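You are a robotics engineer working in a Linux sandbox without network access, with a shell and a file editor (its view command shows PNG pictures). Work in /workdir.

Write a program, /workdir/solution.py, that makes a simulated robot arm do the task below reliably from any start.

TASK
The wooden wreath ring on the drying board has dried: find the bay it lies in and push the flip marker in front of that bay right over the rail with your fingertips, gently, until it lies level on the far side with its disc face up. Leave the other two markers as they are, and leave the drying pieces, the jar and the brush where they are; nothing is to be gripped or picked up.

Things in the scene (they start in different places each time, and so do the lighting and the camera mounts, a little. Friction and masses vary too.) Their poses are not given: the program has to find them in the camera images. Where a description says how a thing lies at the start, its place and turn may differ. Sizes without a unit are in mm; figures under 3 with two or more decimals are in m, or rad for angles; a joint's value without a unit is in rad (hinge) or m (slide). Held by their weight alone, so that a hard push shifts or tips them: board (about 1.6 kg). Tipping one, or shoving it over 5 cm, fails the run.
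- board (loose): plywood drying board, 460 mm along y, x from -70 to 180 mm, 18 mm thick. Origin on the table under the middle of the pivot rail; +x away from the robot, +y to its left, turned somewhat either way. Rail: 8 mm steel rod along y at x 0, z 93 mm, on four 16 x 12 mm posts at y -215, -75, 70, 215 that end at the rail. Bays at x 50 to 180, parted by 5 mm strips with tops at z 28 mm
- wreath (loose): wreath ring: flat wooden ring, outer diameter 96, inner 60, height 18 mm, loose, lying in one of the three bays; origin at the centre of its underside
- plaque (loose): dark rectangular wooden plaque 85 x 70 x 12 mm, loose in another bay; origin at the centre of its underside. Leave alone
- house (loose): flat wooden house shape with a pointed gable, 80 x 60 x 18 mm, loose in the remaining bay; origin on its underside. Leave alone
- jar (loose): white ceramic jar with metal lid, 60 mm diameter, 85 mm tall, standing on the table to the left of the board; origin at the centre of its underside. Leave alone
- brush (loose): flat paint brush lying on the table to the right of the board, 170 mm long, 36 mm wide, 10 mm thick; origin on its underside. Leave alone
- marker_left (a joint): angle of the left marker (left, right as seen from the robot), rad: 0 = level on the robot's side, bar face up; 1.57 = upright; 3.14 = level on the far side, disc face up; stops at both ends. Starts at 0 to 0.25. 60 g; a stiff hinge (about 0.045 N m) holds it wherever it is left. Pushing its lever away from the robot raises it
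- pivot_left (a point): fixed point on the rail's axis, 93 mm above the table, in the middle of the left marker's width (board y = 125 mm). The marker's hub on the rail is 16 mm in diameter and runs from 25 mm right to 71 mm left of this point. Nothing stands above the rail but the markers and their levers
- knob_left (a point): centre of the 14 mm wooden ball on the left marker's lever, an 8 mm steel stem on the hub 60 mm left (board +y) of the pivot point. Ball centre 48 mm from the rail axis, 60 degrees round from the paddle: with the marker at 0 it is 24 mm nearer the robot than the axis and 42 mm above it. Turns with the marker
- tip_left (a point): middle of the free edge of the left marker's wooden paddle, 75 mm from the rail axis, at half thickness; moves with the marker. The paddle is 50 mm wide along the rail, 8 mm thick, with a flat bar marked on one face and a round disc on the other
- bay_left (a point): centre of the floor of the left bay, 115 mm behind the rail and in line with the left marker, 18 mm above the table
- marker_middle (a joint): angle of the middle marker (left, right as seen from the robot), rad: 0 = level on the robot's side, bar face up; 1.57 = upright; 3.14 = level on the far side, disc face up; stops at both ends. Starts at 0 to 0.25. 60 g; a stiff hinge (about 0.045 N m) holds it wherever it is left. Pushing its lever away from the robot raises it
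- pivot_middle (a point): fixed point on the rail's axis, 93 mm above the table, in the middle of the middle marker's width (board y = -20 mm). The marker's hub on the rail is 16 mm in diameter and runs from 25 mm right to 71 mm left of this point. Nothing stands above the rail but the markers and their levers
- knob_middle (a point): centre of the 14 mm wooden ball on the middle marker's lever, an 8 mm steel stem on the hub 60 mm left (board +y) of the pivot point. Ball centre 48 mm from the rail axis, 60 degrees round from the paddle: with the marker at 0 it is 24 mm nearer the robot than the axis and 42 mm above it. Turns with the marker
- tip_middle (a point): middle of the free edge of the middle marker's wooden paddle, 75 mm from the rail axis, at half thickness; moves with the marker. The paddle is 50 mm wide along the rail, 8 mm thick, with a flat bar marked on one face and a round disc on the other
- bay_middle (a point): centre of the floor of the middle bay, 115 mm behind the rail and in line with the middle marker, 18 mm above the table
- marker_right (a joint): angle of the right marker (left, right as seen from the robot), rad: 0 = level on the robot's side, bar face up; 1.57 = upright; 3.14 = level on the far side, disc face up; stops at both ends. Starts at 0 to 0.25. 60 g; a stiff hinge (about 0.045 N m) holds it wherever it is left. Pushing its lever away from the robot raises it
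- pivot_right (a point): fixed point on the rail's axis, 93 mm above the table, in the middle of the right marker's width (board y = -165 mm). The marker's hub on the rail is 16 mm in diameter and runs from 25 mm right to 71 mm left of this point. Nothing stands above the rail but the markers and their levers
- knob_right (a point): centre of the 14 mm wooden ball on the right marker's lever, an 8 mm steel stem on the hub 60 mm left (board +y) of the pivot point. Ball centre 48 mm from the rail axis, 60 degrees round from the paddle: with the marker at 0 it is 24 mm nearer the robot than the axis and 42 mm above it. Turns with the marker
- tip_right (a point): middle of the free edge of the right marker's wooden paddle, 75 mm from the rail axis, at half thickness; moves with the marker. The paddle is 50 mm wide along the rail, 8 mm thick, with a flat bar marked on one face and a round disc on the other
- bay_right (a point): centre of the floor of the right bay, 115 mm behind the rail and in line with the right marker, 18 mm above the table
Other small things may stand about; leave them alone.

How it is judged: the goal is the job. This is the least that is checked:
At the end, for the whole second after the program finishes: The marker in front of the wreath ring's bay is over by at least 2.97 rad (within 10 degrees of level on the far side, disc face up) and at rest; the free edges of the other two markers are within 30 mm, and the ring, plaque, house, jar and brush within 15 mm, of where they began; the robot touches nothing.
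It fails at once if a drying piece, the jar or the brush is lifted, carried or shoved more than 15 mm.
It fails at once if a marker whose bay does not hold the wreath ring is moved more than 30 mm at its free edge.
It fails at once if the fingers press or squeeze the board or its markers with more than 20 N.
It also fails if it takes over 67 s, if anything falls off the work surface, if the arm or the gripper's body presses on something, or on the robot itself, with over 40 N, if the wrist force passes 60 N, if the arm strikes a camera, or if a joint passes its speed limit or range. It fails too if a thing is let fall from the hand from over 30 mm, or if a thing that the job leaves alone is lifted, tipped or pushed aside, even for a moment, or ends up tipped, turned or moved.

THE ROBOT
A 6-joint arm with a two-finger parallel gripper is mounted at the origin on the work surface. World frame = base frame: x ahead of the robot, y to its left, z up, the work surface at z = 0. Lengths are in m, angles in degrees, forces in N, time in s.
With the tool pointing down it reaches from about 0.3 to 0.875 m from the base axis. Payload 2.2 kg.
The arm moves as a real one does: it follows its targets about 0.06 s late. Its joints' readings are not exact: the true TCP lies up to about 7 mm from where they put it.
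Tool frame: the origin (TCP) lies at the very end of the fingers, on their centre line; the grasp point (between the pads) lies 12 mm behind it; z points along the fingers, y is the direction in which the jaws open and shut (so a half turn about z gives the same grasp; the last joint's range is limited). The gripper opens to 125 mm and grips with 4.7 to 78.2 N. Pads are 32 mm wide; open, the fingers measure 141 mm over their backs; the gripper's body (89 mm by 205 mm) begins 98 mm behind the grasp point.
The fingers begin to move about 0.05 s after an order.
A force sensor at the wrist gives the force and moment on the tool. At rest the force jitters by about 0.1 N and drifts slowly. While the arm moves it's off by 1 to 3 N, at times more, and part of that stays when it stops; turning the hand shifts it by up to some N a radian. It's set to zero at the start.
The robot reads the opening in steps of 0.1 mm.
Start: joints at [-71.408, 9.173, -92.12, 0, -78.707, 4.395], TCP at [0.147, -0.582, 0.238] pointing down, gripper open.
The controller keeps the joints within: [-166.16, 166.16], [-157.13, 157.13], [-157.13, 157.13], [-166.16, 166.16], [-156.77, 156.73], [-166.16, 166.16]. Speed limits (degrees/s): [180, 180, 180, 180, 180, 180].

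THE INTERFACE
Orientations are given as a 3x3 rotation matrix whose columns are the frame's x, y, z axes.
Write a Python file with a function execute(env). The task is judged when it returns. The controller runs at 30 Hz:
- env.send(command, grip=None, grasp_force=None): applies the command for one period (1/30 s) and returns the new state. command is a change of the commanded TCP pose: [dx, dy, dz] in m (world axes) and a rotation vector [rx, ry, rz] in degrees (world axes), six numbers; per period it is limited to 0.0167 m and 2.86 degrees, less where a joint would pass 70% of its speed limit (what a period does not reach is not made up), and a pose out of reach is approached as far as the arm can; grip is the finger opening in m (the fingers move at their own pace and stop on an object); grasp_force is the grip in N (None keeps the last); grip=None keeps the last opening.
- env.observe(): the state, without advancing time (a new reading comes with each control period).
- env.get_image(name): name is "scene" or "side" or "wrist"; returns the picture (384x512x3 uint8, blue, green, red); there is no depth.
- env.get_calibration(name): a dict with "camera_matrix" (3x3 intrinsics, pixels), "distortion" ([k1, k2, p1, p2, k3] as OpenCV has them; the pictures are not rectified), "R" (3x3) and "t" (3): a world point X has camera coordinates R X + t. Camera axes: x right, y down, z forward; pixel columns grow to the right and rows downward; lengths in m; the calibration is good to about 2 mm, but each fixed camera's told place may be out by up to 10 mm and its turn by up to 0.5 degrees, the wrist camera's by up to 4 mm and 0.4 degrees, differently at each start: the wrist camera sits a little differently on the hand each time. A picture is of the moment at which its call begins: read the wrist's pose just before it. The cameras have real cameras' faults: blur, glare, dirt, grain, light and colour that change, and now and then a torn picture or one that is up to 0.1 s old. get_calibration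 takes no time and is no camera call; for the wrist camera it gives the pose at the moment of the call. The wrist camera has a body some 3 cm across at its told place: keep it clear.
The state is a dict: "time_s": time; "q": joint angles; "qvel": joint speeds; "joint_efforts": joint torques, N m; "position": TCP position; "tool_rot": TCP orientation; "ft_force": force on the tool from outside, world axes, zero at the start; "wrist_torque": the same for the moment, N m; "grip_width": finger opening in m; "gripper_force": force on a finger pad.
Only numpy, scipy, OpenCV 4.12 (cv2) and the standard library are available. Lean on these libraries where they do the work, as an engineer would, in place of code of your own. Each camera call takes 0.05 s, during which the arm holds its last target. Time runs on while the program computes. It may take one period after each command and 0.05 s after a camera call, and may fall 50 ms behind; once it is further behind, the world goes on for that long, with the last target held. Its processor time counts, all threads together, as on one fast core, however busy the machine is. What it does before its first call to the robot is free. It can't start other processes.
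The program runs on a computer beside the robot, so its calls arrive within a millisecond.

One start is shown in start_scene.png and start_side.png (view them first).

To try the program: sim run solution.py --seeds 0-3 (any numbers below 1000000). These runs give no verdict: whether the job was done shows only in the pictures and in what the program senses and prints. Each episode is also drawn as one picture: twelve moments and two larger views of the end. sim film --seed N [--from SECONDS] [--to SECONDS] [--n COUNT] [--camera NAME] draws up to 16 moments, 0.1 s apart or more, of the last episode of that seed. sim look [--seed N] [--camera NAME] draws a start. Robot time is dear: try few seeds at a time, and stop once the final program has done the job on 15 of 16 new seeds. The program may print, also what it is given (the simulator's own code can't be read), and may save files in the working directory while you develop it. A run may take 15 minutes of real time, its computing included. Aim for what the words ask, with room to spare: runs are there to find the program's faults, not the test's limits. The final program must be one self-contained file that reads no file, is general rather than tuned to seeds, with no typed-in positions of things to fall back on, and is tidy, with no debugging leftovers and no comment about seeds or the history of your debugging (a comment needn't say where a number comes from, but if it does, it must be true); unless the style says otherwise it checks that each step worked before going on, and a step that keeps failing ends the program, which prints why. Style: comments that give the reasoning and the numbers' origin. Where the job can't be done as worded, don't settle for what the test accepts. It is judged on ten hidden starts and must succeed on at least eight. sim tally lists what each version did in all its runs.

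View /workdir/start_scene.png

View /workdir/start_side.png

```bash
cd /workdir; ls -la; sim --help; sim run --help; sim look --help; sim film --help; nproc; python3 -V
```

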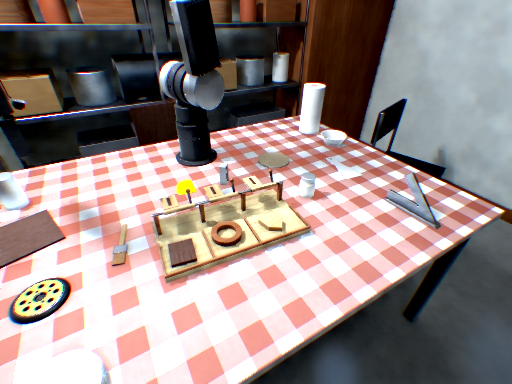

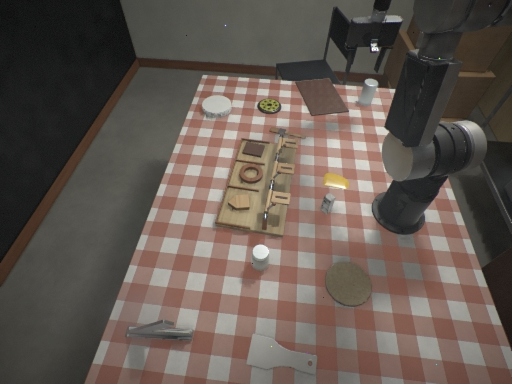

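```text
total 516
drwxr-xr-x  3 agent agent   4096 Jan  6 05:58 .
drwxr-xr-x 23 root  root    4096 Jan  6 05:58 ..
drwxr-xr-x  2 agent agent   4096 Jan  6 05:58 pics
-rw-r--r--  1 agent agent 267584 Jan  1  1970 start_scene.png
-rw-r--r--  1 agent agent 243504 Jan  1  1970 start_side.png
usage: sim [-h] {run,look,film,tally} ...

positional arguments:
  {run,look,film,tally}

options:
  -h, --help            show this help message and exit
usage: sim run [-h] [--seeds SEEDS] [--film] program

positional arguments:
  program

options:
  -h, --help     show this help message and exit
  --seeds SEEDS
  --film
usage: sim look [-h] [--seed SEED] [--camera CAMERA]

options:
  -h, --help       show this help message and exit
  --seed SEED
  --camera CAMERA
usage: sim film [-h] [--seed SEED] [--from START] [--to STOP] [--n N]
                [--camera CAMERA]

options:
  -h, --help       show this help message and exit
  --seed SEED
  --from START
  --to STOP
  --n N
  --camera CAMERA
4
Python 3.13.15
```

```bash
cd /workdir; ls pics; for s in 1 2 3 4 5 6; do sim look --seed $s; done; sim look --seed 1 --camera wrist; ls pics; python3 -c "import cv2,scipy,numpy;print(cv2.__version__,scipy.__version__,numpy.__version__)"; python3 -c "import matplotlib"
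```

```text
picture: /workdir/pics/look_1.png
picture: /workdir/pics/look_2.png
picture: /workdir/pics/look_3.png
picture: /workdir/pics/look_4.png
picture: /workdir/pics/look_5.png
picture: /workdir/pics/look_6.png
picture: /workdir/pics/look_7.png
look_1.png
look_2.png
look_3.png
look_4.png
look_5.png
look_6.png
look_7.png
4.12.0 1.16.1 2.3.5
Traceback (most recent call last):
  File "<string>", line 1, in <module>
    import matplotlib
ModuleNotFoundError: No module named 'matplotlib'
```

```bash
cd /workdir; python3 -c "
import cv2,numpy as np
im=[cv2.imread(f'pics/look_{i}.png') for i in range(1,8)]
print([i.shape for i in im])
cv2.imwrite('m.png',np.vstack([np.hstack(im[:3]),np.hstack(im[3:6])]))"
```

View /workdir/m.png

View /workdir/pics/look_7.png

```text
[(384, 512, 3), (384, 512, 3), (384, 512, 3), (384, 512, 3), (384, 512, 3), (384, 512, 3), (384, 512, 3)]
```

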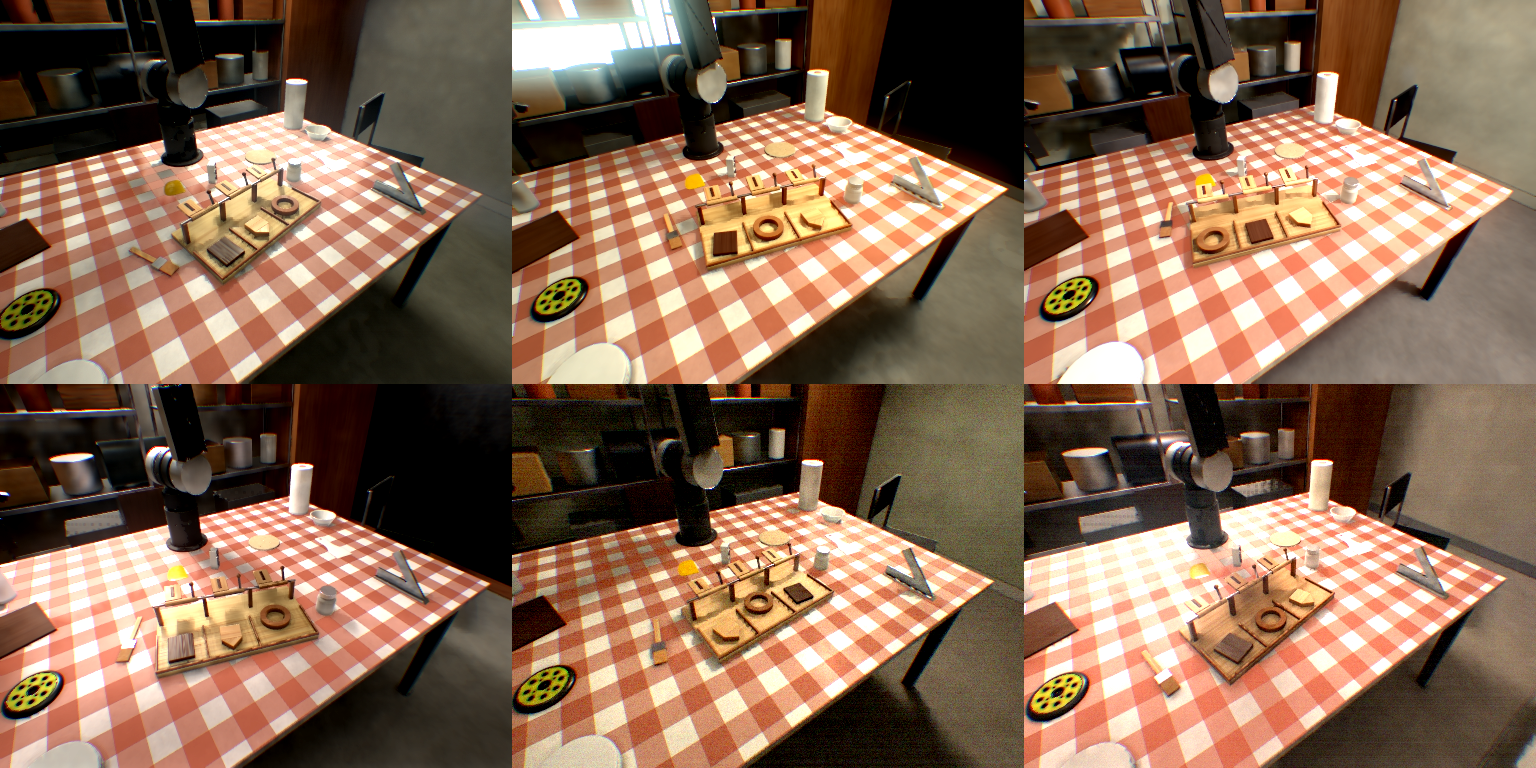

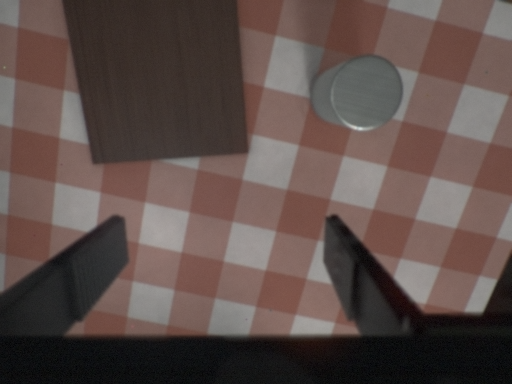

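```bash
cd /workdir; mkdir -p data; cat > probe0.py <<'E'
import numpy as np, cv2, pickle
def execute(env):
    np.set_printoptions(precision=4,suppress=True)
    s=env.observe(); print(s)
    for n in ['scene','side','wrist']:
        c=env.get_calibration(n); print(n,c); R=np.array(c['R']);t=np.array(c['t']); C=-R.T@t; print('centre',C)
    T=np.array(s['tool_rot']); print('cam in tool',T.T@(C-s['position']), T.T@R.T)
E
sim run probe0.py --seeds 1
```

```text
seed 1: ran (1.3 s)
  peaks (forces smoothed over 0.04 s; joint_speed as a share of its limit): {'wrist_N': 0.15, 'joint_speed': 0.0}
  printed:
    {'time_s': 0.0, 'q': array([-71.4049,   9.5383, -92.1249,   0.1425, -78.7294,   4.3945]), 'qvel': array([ 0.0351,  0.0073, -0.069 ,  0.0149,  0.0964,  0.0806]), 'joint_efforts': array([  0.0069, -39.794 ,  33.9954,  -1.8574,   0.0369,   0.0056]), 'position': array([ 0.1478, -0.5805,  0.2345]), 'tool_rot': array([[ 0.2448, -0.9696,  0.0001],
           [-0.9695, -0.2448,  0.0073],
           [-0.007 , -0.0019, -1.    ]]), 'ft_force': array([0., 0., 0.]), 'wrist_torque': array([0.013 , 0.0086, 0.0049]), 'gripper_force': 0.0, 'grip_width': 0.12500799999999998}
    scene {'camera_matrix': array([[263.6089,   0.    , 255.5   ],
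           [  0.    , 263.6089, 191.5   ],
           [  0.    ,   0.    ,   1.    ]]), 'distortion': array([-0.0091,  0.0116,  0.    ,  0.    ,  0.    ]), 'R': array([[ 0.5676,  0.8233,  0.01  ],
           [ 0.4769, -0.3188, -0.8191],
           [-0.6711,  0.4696, -0.5736]]), 't': array([-0.3531, -0.1747,  1.2695])}
    centre [ 1.1357 -0.3612  0.5886]
    side {'camera_matrix': array([[313.048,   0.   , 253.236],
           [  0.   , 312.592, 189.604],
           [  0.   ,   0.   ,   1.   ]]), 'distortion': array([-0.0538,  0.0624,  0.0001,  0.0006, -0.0206]), 'R': array([[-0.9968, -0.0789, -0.0118],
           [-0.0541,  0.7776, -0.6265],
           [ 0.0586, -0.6238, -0.7793]]), 't': array([0.5643, 0.0683, 1.2213])}
    centre [0.4946 0.7533 1.0012]
    wrist {'camera_matrix': array([[345.92,   0.  , 256.3 ],
           [  0.  , 345.76, 191.82],
           [  0.  ,   0.  ,   1.  ]]), 'distortion': array([-0.028 ,  0.0185,  0.    ,  0.    ,  0.    ]), 'R': array([[-0.9693, -0.2458, -0.0024],
           [-0.2378,  0.9356,  0.2609],
           [-0.0619,  0.2535, -0.9654]]), 't': array([-0.0168,  0.5444,  0.6014])}
    centre [ 0.1504 -0.6659  0.4385]
    cam in tool [ 0.082   0.0181 -0.2046] [[ 0.001  -0.9672 -0.2541]
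     [ 1.      0.001  -0.0002]
     [ 0.0005 -0.2541  0.9672]]
1 run
```

```bash
cd /workdir; cat > probe1.py <<'E'
import numpy as np, cv2, pickle, glob, time
from scipy.spatial.transform import Rotation as Rot
def down(yaw):
    c,s=np.cos(yaw),np.sin(yaw); return np.array([[c,s,0],[s,-c,0],[0,0,-1.]])
def execute(env):
    np.set_printoptions(precision=4,suppress=True)
    s=env.observe(); P=[np.array(s['position']),np.array(s['tool_rot'])]
    D=[]
    def snap(n):
        s=env.observe(); c=env.get_calibration(n); D.append((n,env.get_image(n),c,s))
    def move(p,R,v=0.3,grip=None):
        p=np.array(p); d=p-P[0]; r=Rot.from_matrix(R@P[1].T).as_rotvec(degrees=True)
        n=int(30*max(np.linalg.norm(d)/v,np.linalg.norm(r)/50,0.3)*1.57)+1
        u=np.diff(0.5-0.5*np.cos(np.linspace(0,np.pi,n+1)))
        for k in u: env.send(np.r_[d*k,r*k],grip=grip)
        for k in range(10): s=env.send(np.zeros(6))
        P[:]=p,R
        print(round(s['time_s'],2),s['position']-p,Rot.from_matrix(s['tool_rot']@R.T).as_rotvec(degrees=True),s['q'],s['ft_force'],s['grip_width'])
    for i in range(2): snap('scene');snap('side')
    move([0.3,-0.45,0.36],down(-1.0),grip=0.0)
    move([0.53,0,0.33],down(0)); snap('wrist');snap('wrist');snap('scene');snap('side')
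    move([0.52,0,0.24],down(-np.pi/2)); snap('wrist');snap('wrist');snap('scene');snap('side')
    pickle.dump(D,open(f'data/p1_{len(glob.glob("data/p1_*"))}.pkl','wb'))
E
sim run probe1.py --seeds 1-2; ls data pics
```

```text
seed 1: ran (9.67 s)
  peaks (forces smoothed over 0.04 s; joint_speed as a share of its limit): {'wrist_N': 1.91, 'joint_speed': 0.28}
  printed:
    1.8 [-0.0007 -0.0008  0.004 ] [-0.4021 -0.1069  0.0589] [-51.4278  -1.0963 -89.664   -0.167  -91.0512   5.8055] [ 0.0517  0.2496 -0.01  ] 0.000416
    4.8 [-0.0008 -0.0012  0.0039] [-0.1169 -0.3814  0.023 ] [  4.9595  -2.7775 -94.4635  -0.1494 -87.9441   4.9414] [0.0794 0.8909 0.0862] 0.000416
    8.17 [-0.0006 -0.0011  0.0041] [-0.3921  0.0958  0.0214] [   5.2486   -2.2585 -103.5143   -0.389   -78.8757   95.3026] [-0.1205 -0.0547  0.2154] 0.000416
seed 2: ran (9.67 s)
  peaks (forces smoothed over 0.04 s; joint_speed as a share of its limit): {'wrist_N': 1.92, 'joint_speed': 0.28}
  printed:
    1.8 [-0.0007 -0.0008  0.004 ] [-0.4021 -0.1068  0.0588] [-51.4278  -1.0964 -89.6642  -0.167  -91.0511   5.8056] [-0.148  -0.0201 -0.1845] 0.000416
    4.8 [-0.0008 -0.0012  0.0039] [-0.1171 -0.3816  0.0231] [  4.9597  -2.7778 -94.4638  -0.1496 -87.944    4.9415] [-0.2164  0.2604  0.1172] 0.000416
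    8.17 [-0.0006 -0.0011  0.0041] [-0.3921  0.0957  0.0215] [   5.2486   -2.2587 -103.5144   -0.389   -78.8756   95.3026] [-0.0419 -0.2003  0.1625] 0.000416
seed 1 drawn, picture: /workdir/pics/film_3_1.png
seed 2 drawn, picture: /workdir/pics/film_3_2.png
2 run
data:
p1_0.pkl
p1_1.pkl

pics:
film_3_1.png
film_3_2.png
look_1.png
look_2.png
look_3.png
look_4.png
look_5.png
look_6.png
look_7.png
```

```bash
cd /workdir; cat > show.py <<'E'
import pickle,cv2,numpy as np,sys
D=pickle.load(open('data/p1_0.pkl','rb'));E=pickle.load(open('data/p1_1.pkl','rb'))
r=lambda i:cv2.resize(i,None,fx=1.8,fy=1.8,interpolation=cv2.INTER_CUBIC)
cv2.imwrite('m.png',np.vstack([np.hstack([r(X[4][1]),r(X[8][1])]) for X in (D,E)]))
cv2.imwrite('m2.png',np.hstack([cv2.resize(D[i][1][:256,128:384],None,fx=3,fy=3,interpolation=cv2.INTER_CUBIC) for i in (10,11)]))
E
python3 show.py
```

View /workdir/m.png

View /workdir/m2.png

View /workdir/pics/film_3_1.png

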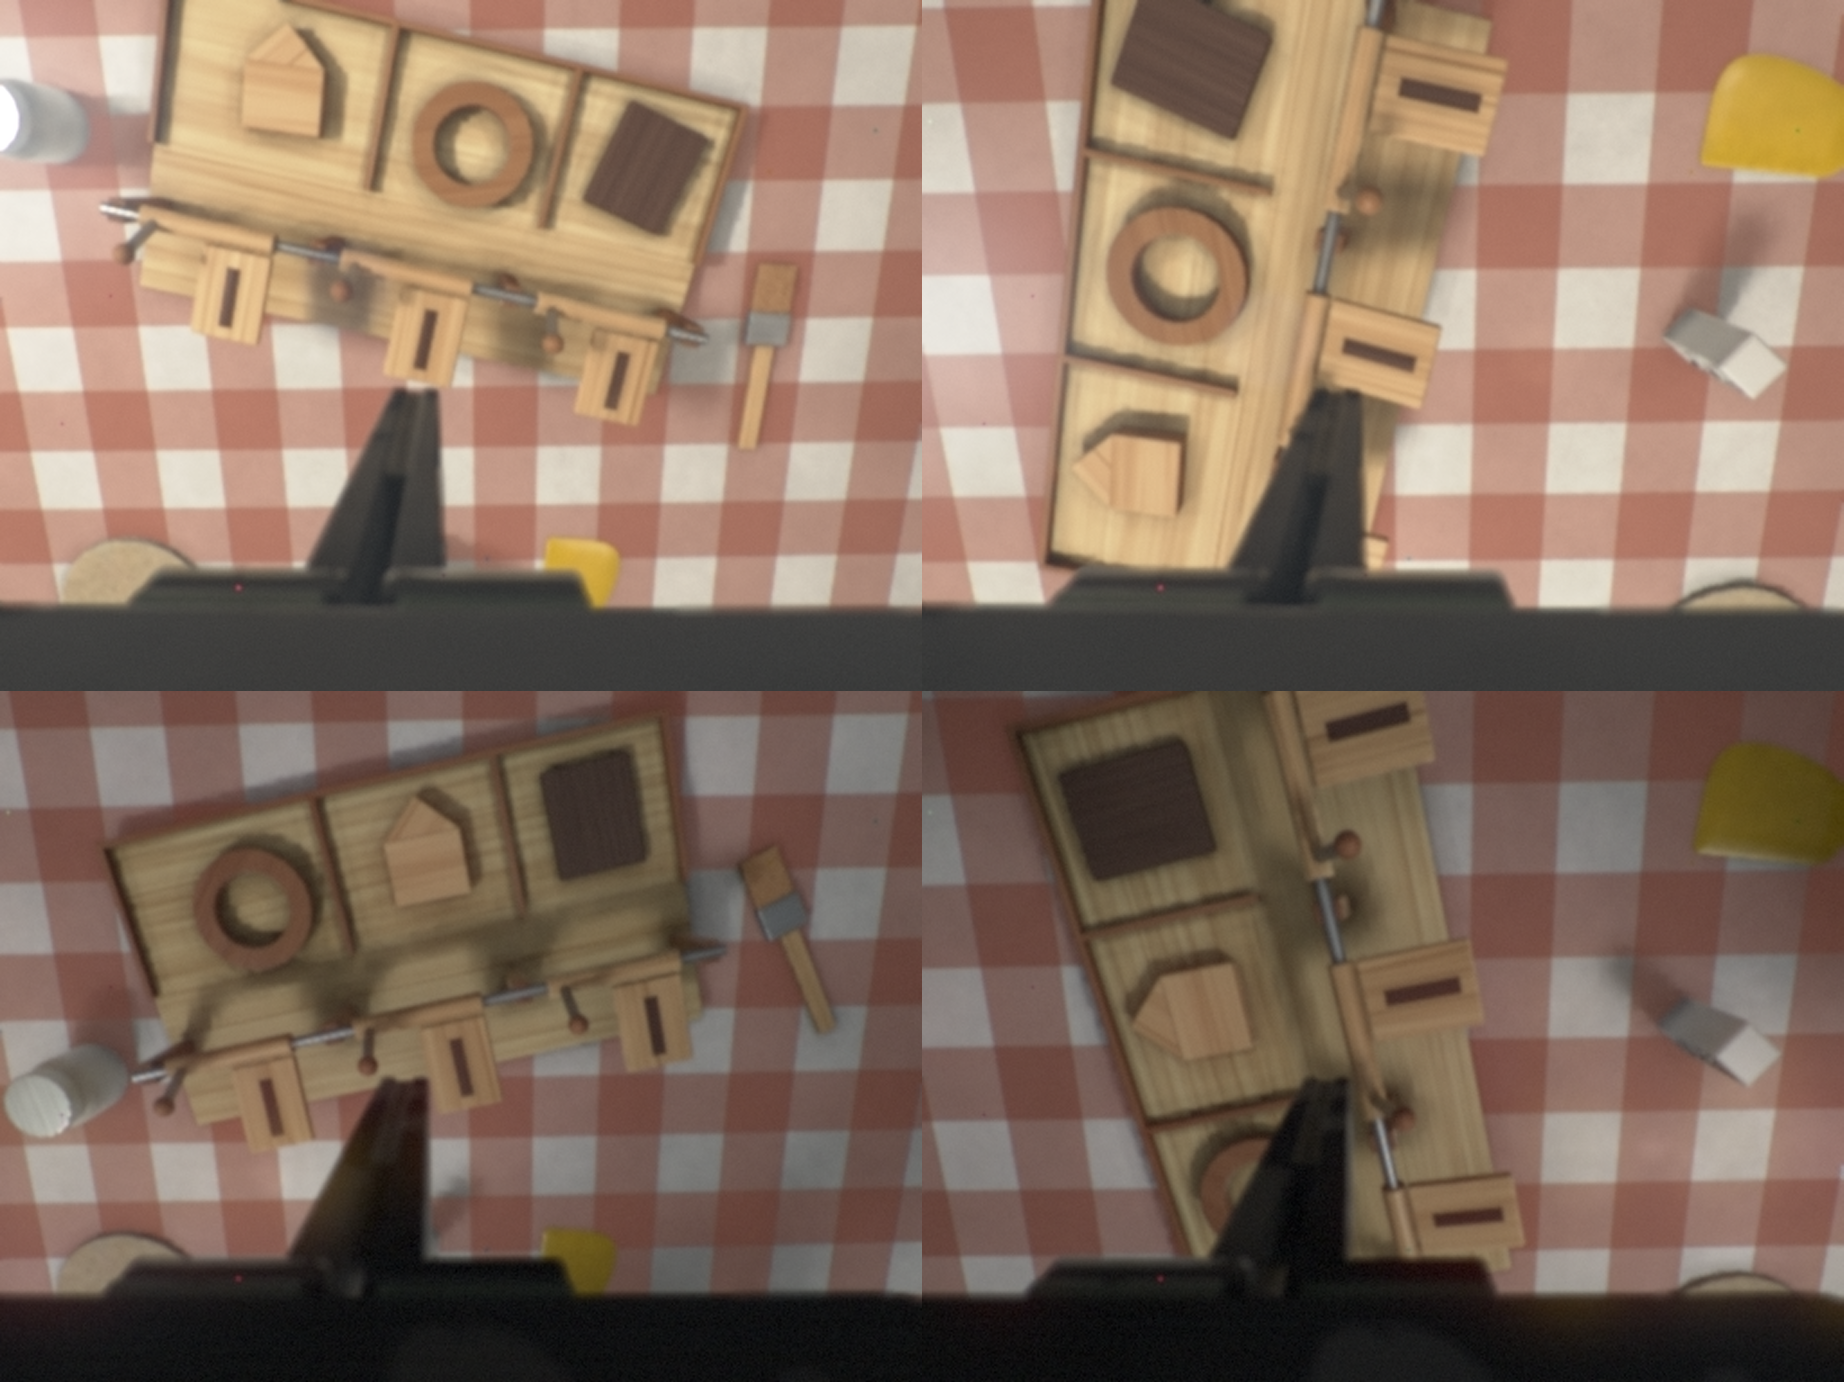

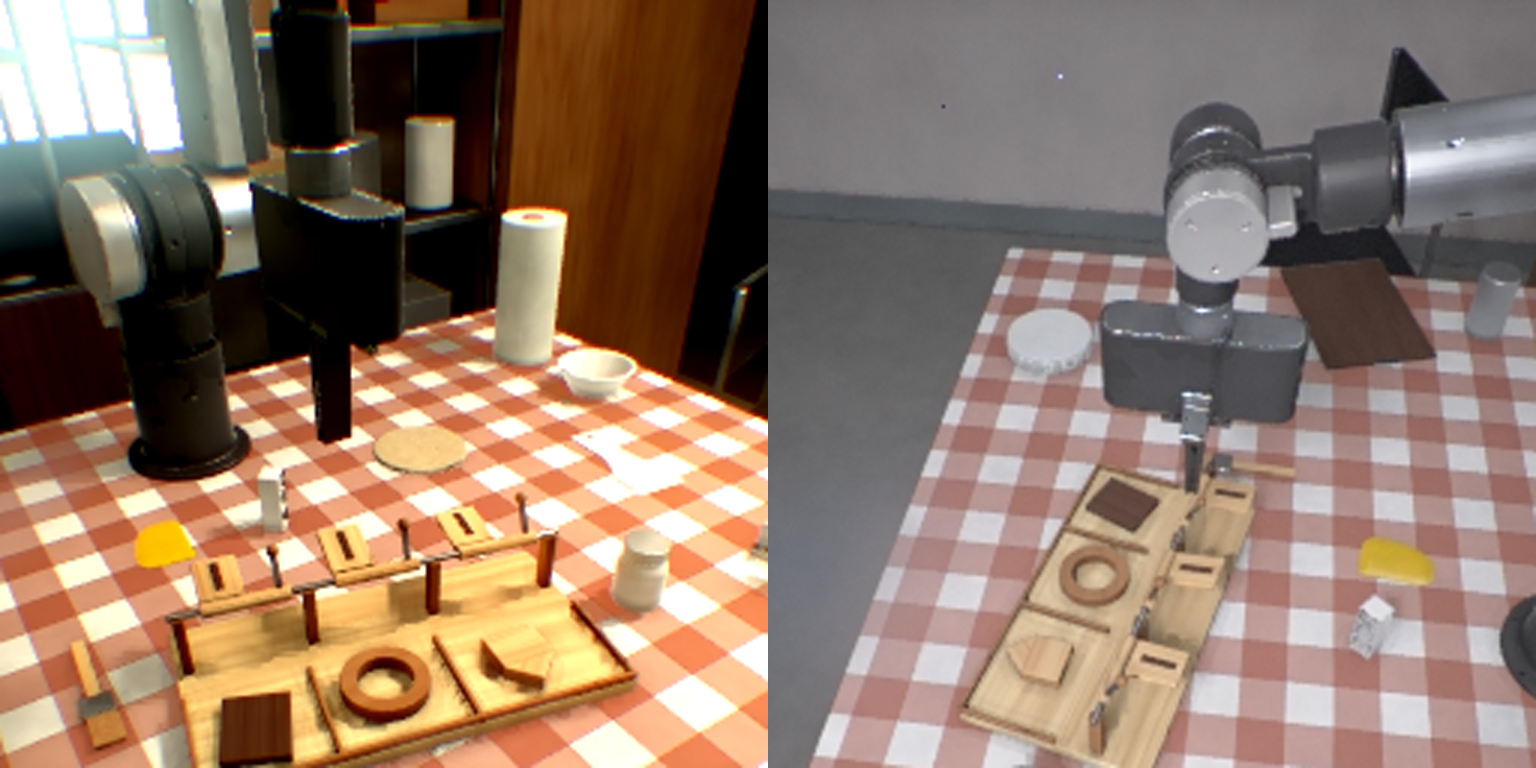

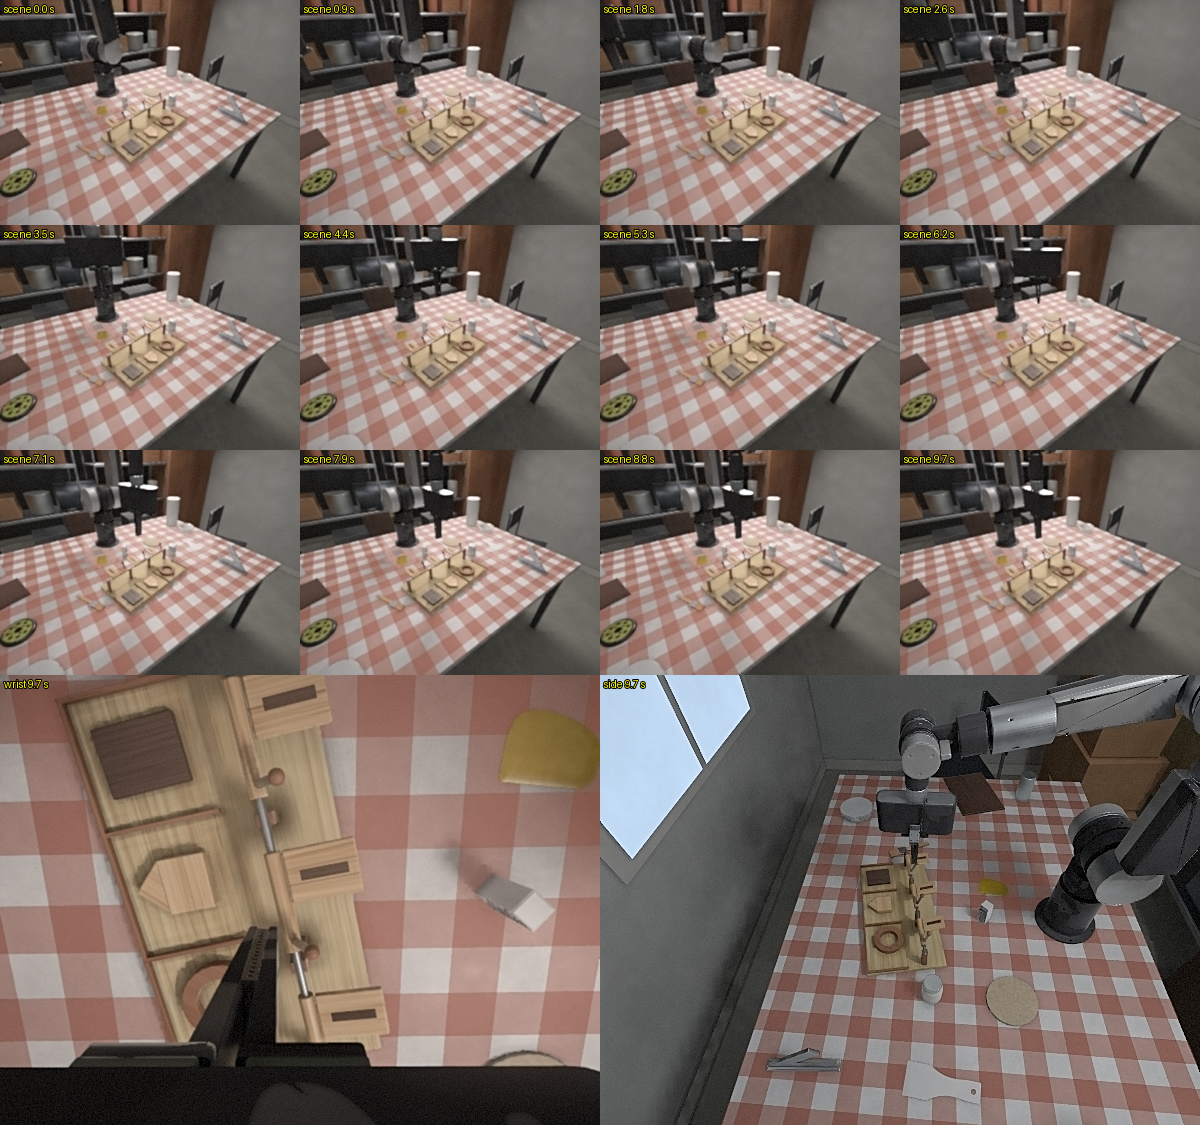

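```bash
cd /workdir; cat > dev0.py <<'E'
import pickle,cv2,numpy as np,time
def project(c,X):
    X=np.asarray(X,float); P=X@np.asarray(c['R']).T+c['t']; x=P[...,:2]/P[...,2:]; r=(x**2).sum(-1,keepdims=True)
    k=c['distortion'];K=c['camera_matrix']
    return x*(1+r*(k[0]+r*(k[1]+r*k[4])))*[K[0,0],K[1,1]]+K[:2,2]
def world(p,X):
    c,s=np.cos(p[3]),np.sin(p[3]); return X@np.array([[c,s,0],[-s,c,0],[0,0,1]])+p[:3]
def rect(im,c,p,xs,ys,z):
    X=np.stack(np.broadcast_arrays(xs[:,None],ys[None,:],z),-1); u=project(c,world(p,X)).astype(np.float32)
    return cv2.remap(im,u,None,cv2.INTER_CUBIC)
def coarse(views):
    st=.005; xs=np.arange(0.1,1.0,st); ys=np.arange(-.6,.6,st); F=[]
    for im,c in views:
        r=cv2.GaussianBlur(rect(im,c,np.zeros(4),xs,ys,.018).astype(np.float32),(0,0),1)+8
        f=np.log(r[...,1]/r[...,0])-0.3*np.log(r[...,2]/r[...,1]); f-=np.median(f); F.append(np.clip(f/np.percentile(f,95),0,1))
    f=np.mean(F,0); g=np.arange(-60,61)*st; best=[]
    for a in np.radians(np.arange(-50,51,2)):
        x=g[:,None]*np.cos(a)+g[None]*np.sin(a); y=-g[:,None]*np.sin(a)+g[None]*np.cos(a)
        d=np.maximum(abs(x)-.125,abs(y)-.23); i=d<0; o=(d>=0)&(d<.04)
        T=(i/i.sum()-o/o.sum()).astype(np.float32)
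        _,v,_,l=cv2.minMaxLoc(cv2.filter2D(f,-1,T,borderType=cv2.BORDER_CONSTANT)); best.append((v,xs[l[1]]-.055*np.cos(a),ys[l[0]]-.055*np.sin(a),0,a))
    return max(best),F
if __name__=='__main__':
  rows=[];r2=[]
  for k in (0,1):
    D=pickle.load(open(f'data/p1_{k}.pkl','rb')); t=time.time()
    b,F=coarse([(D[i][1],D[i][2]) for i in (0,1)]); print(b,time.time()-t); p=np.array(b[1:])
    r2.append(np.hstack(F))
    row=[]
    for z in (.028,.097):
        r=rect(D[4][1],D[4][2],p,np.arange(.2,-.1,-.0005),np.arange(.25,-.25,-.0005),z)
        for x in range(0,600,100): r[x,::4]=(255,0,0)
        for x in range(0,1000,100): r[::4,x]=(255,0,0)
        row.append(r)
    rows.append(np.hstack(row))
  cv2.imwrite('m.png',np.vstack(rows)); cv2.imwrite('m2.png',cv2.resize(np.vstack(r2)*255,None,fx=2,fy=2))
E
python3 dev0.py
```

View /workdir/m.png

View /workdir/m2.png

```text
(0.6849150657653809, np.float64(0.5666337350548206), np.float64(0.023305704257982292), 0, np.float64(-0.24434609527920614)) 0.4151322841644287
(0.6226339340209961, np.float64(0.5212018819596411), np.float64(-0.0014351429949762008), 0, np.float64(0.20943951023931956)) 0.3661224842071533
[ WARN:0@1.817] global loadsave.cpp:1063 imwrite_ Unsupported depth image for selected encoder is fallbacked to CV_8U.
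```

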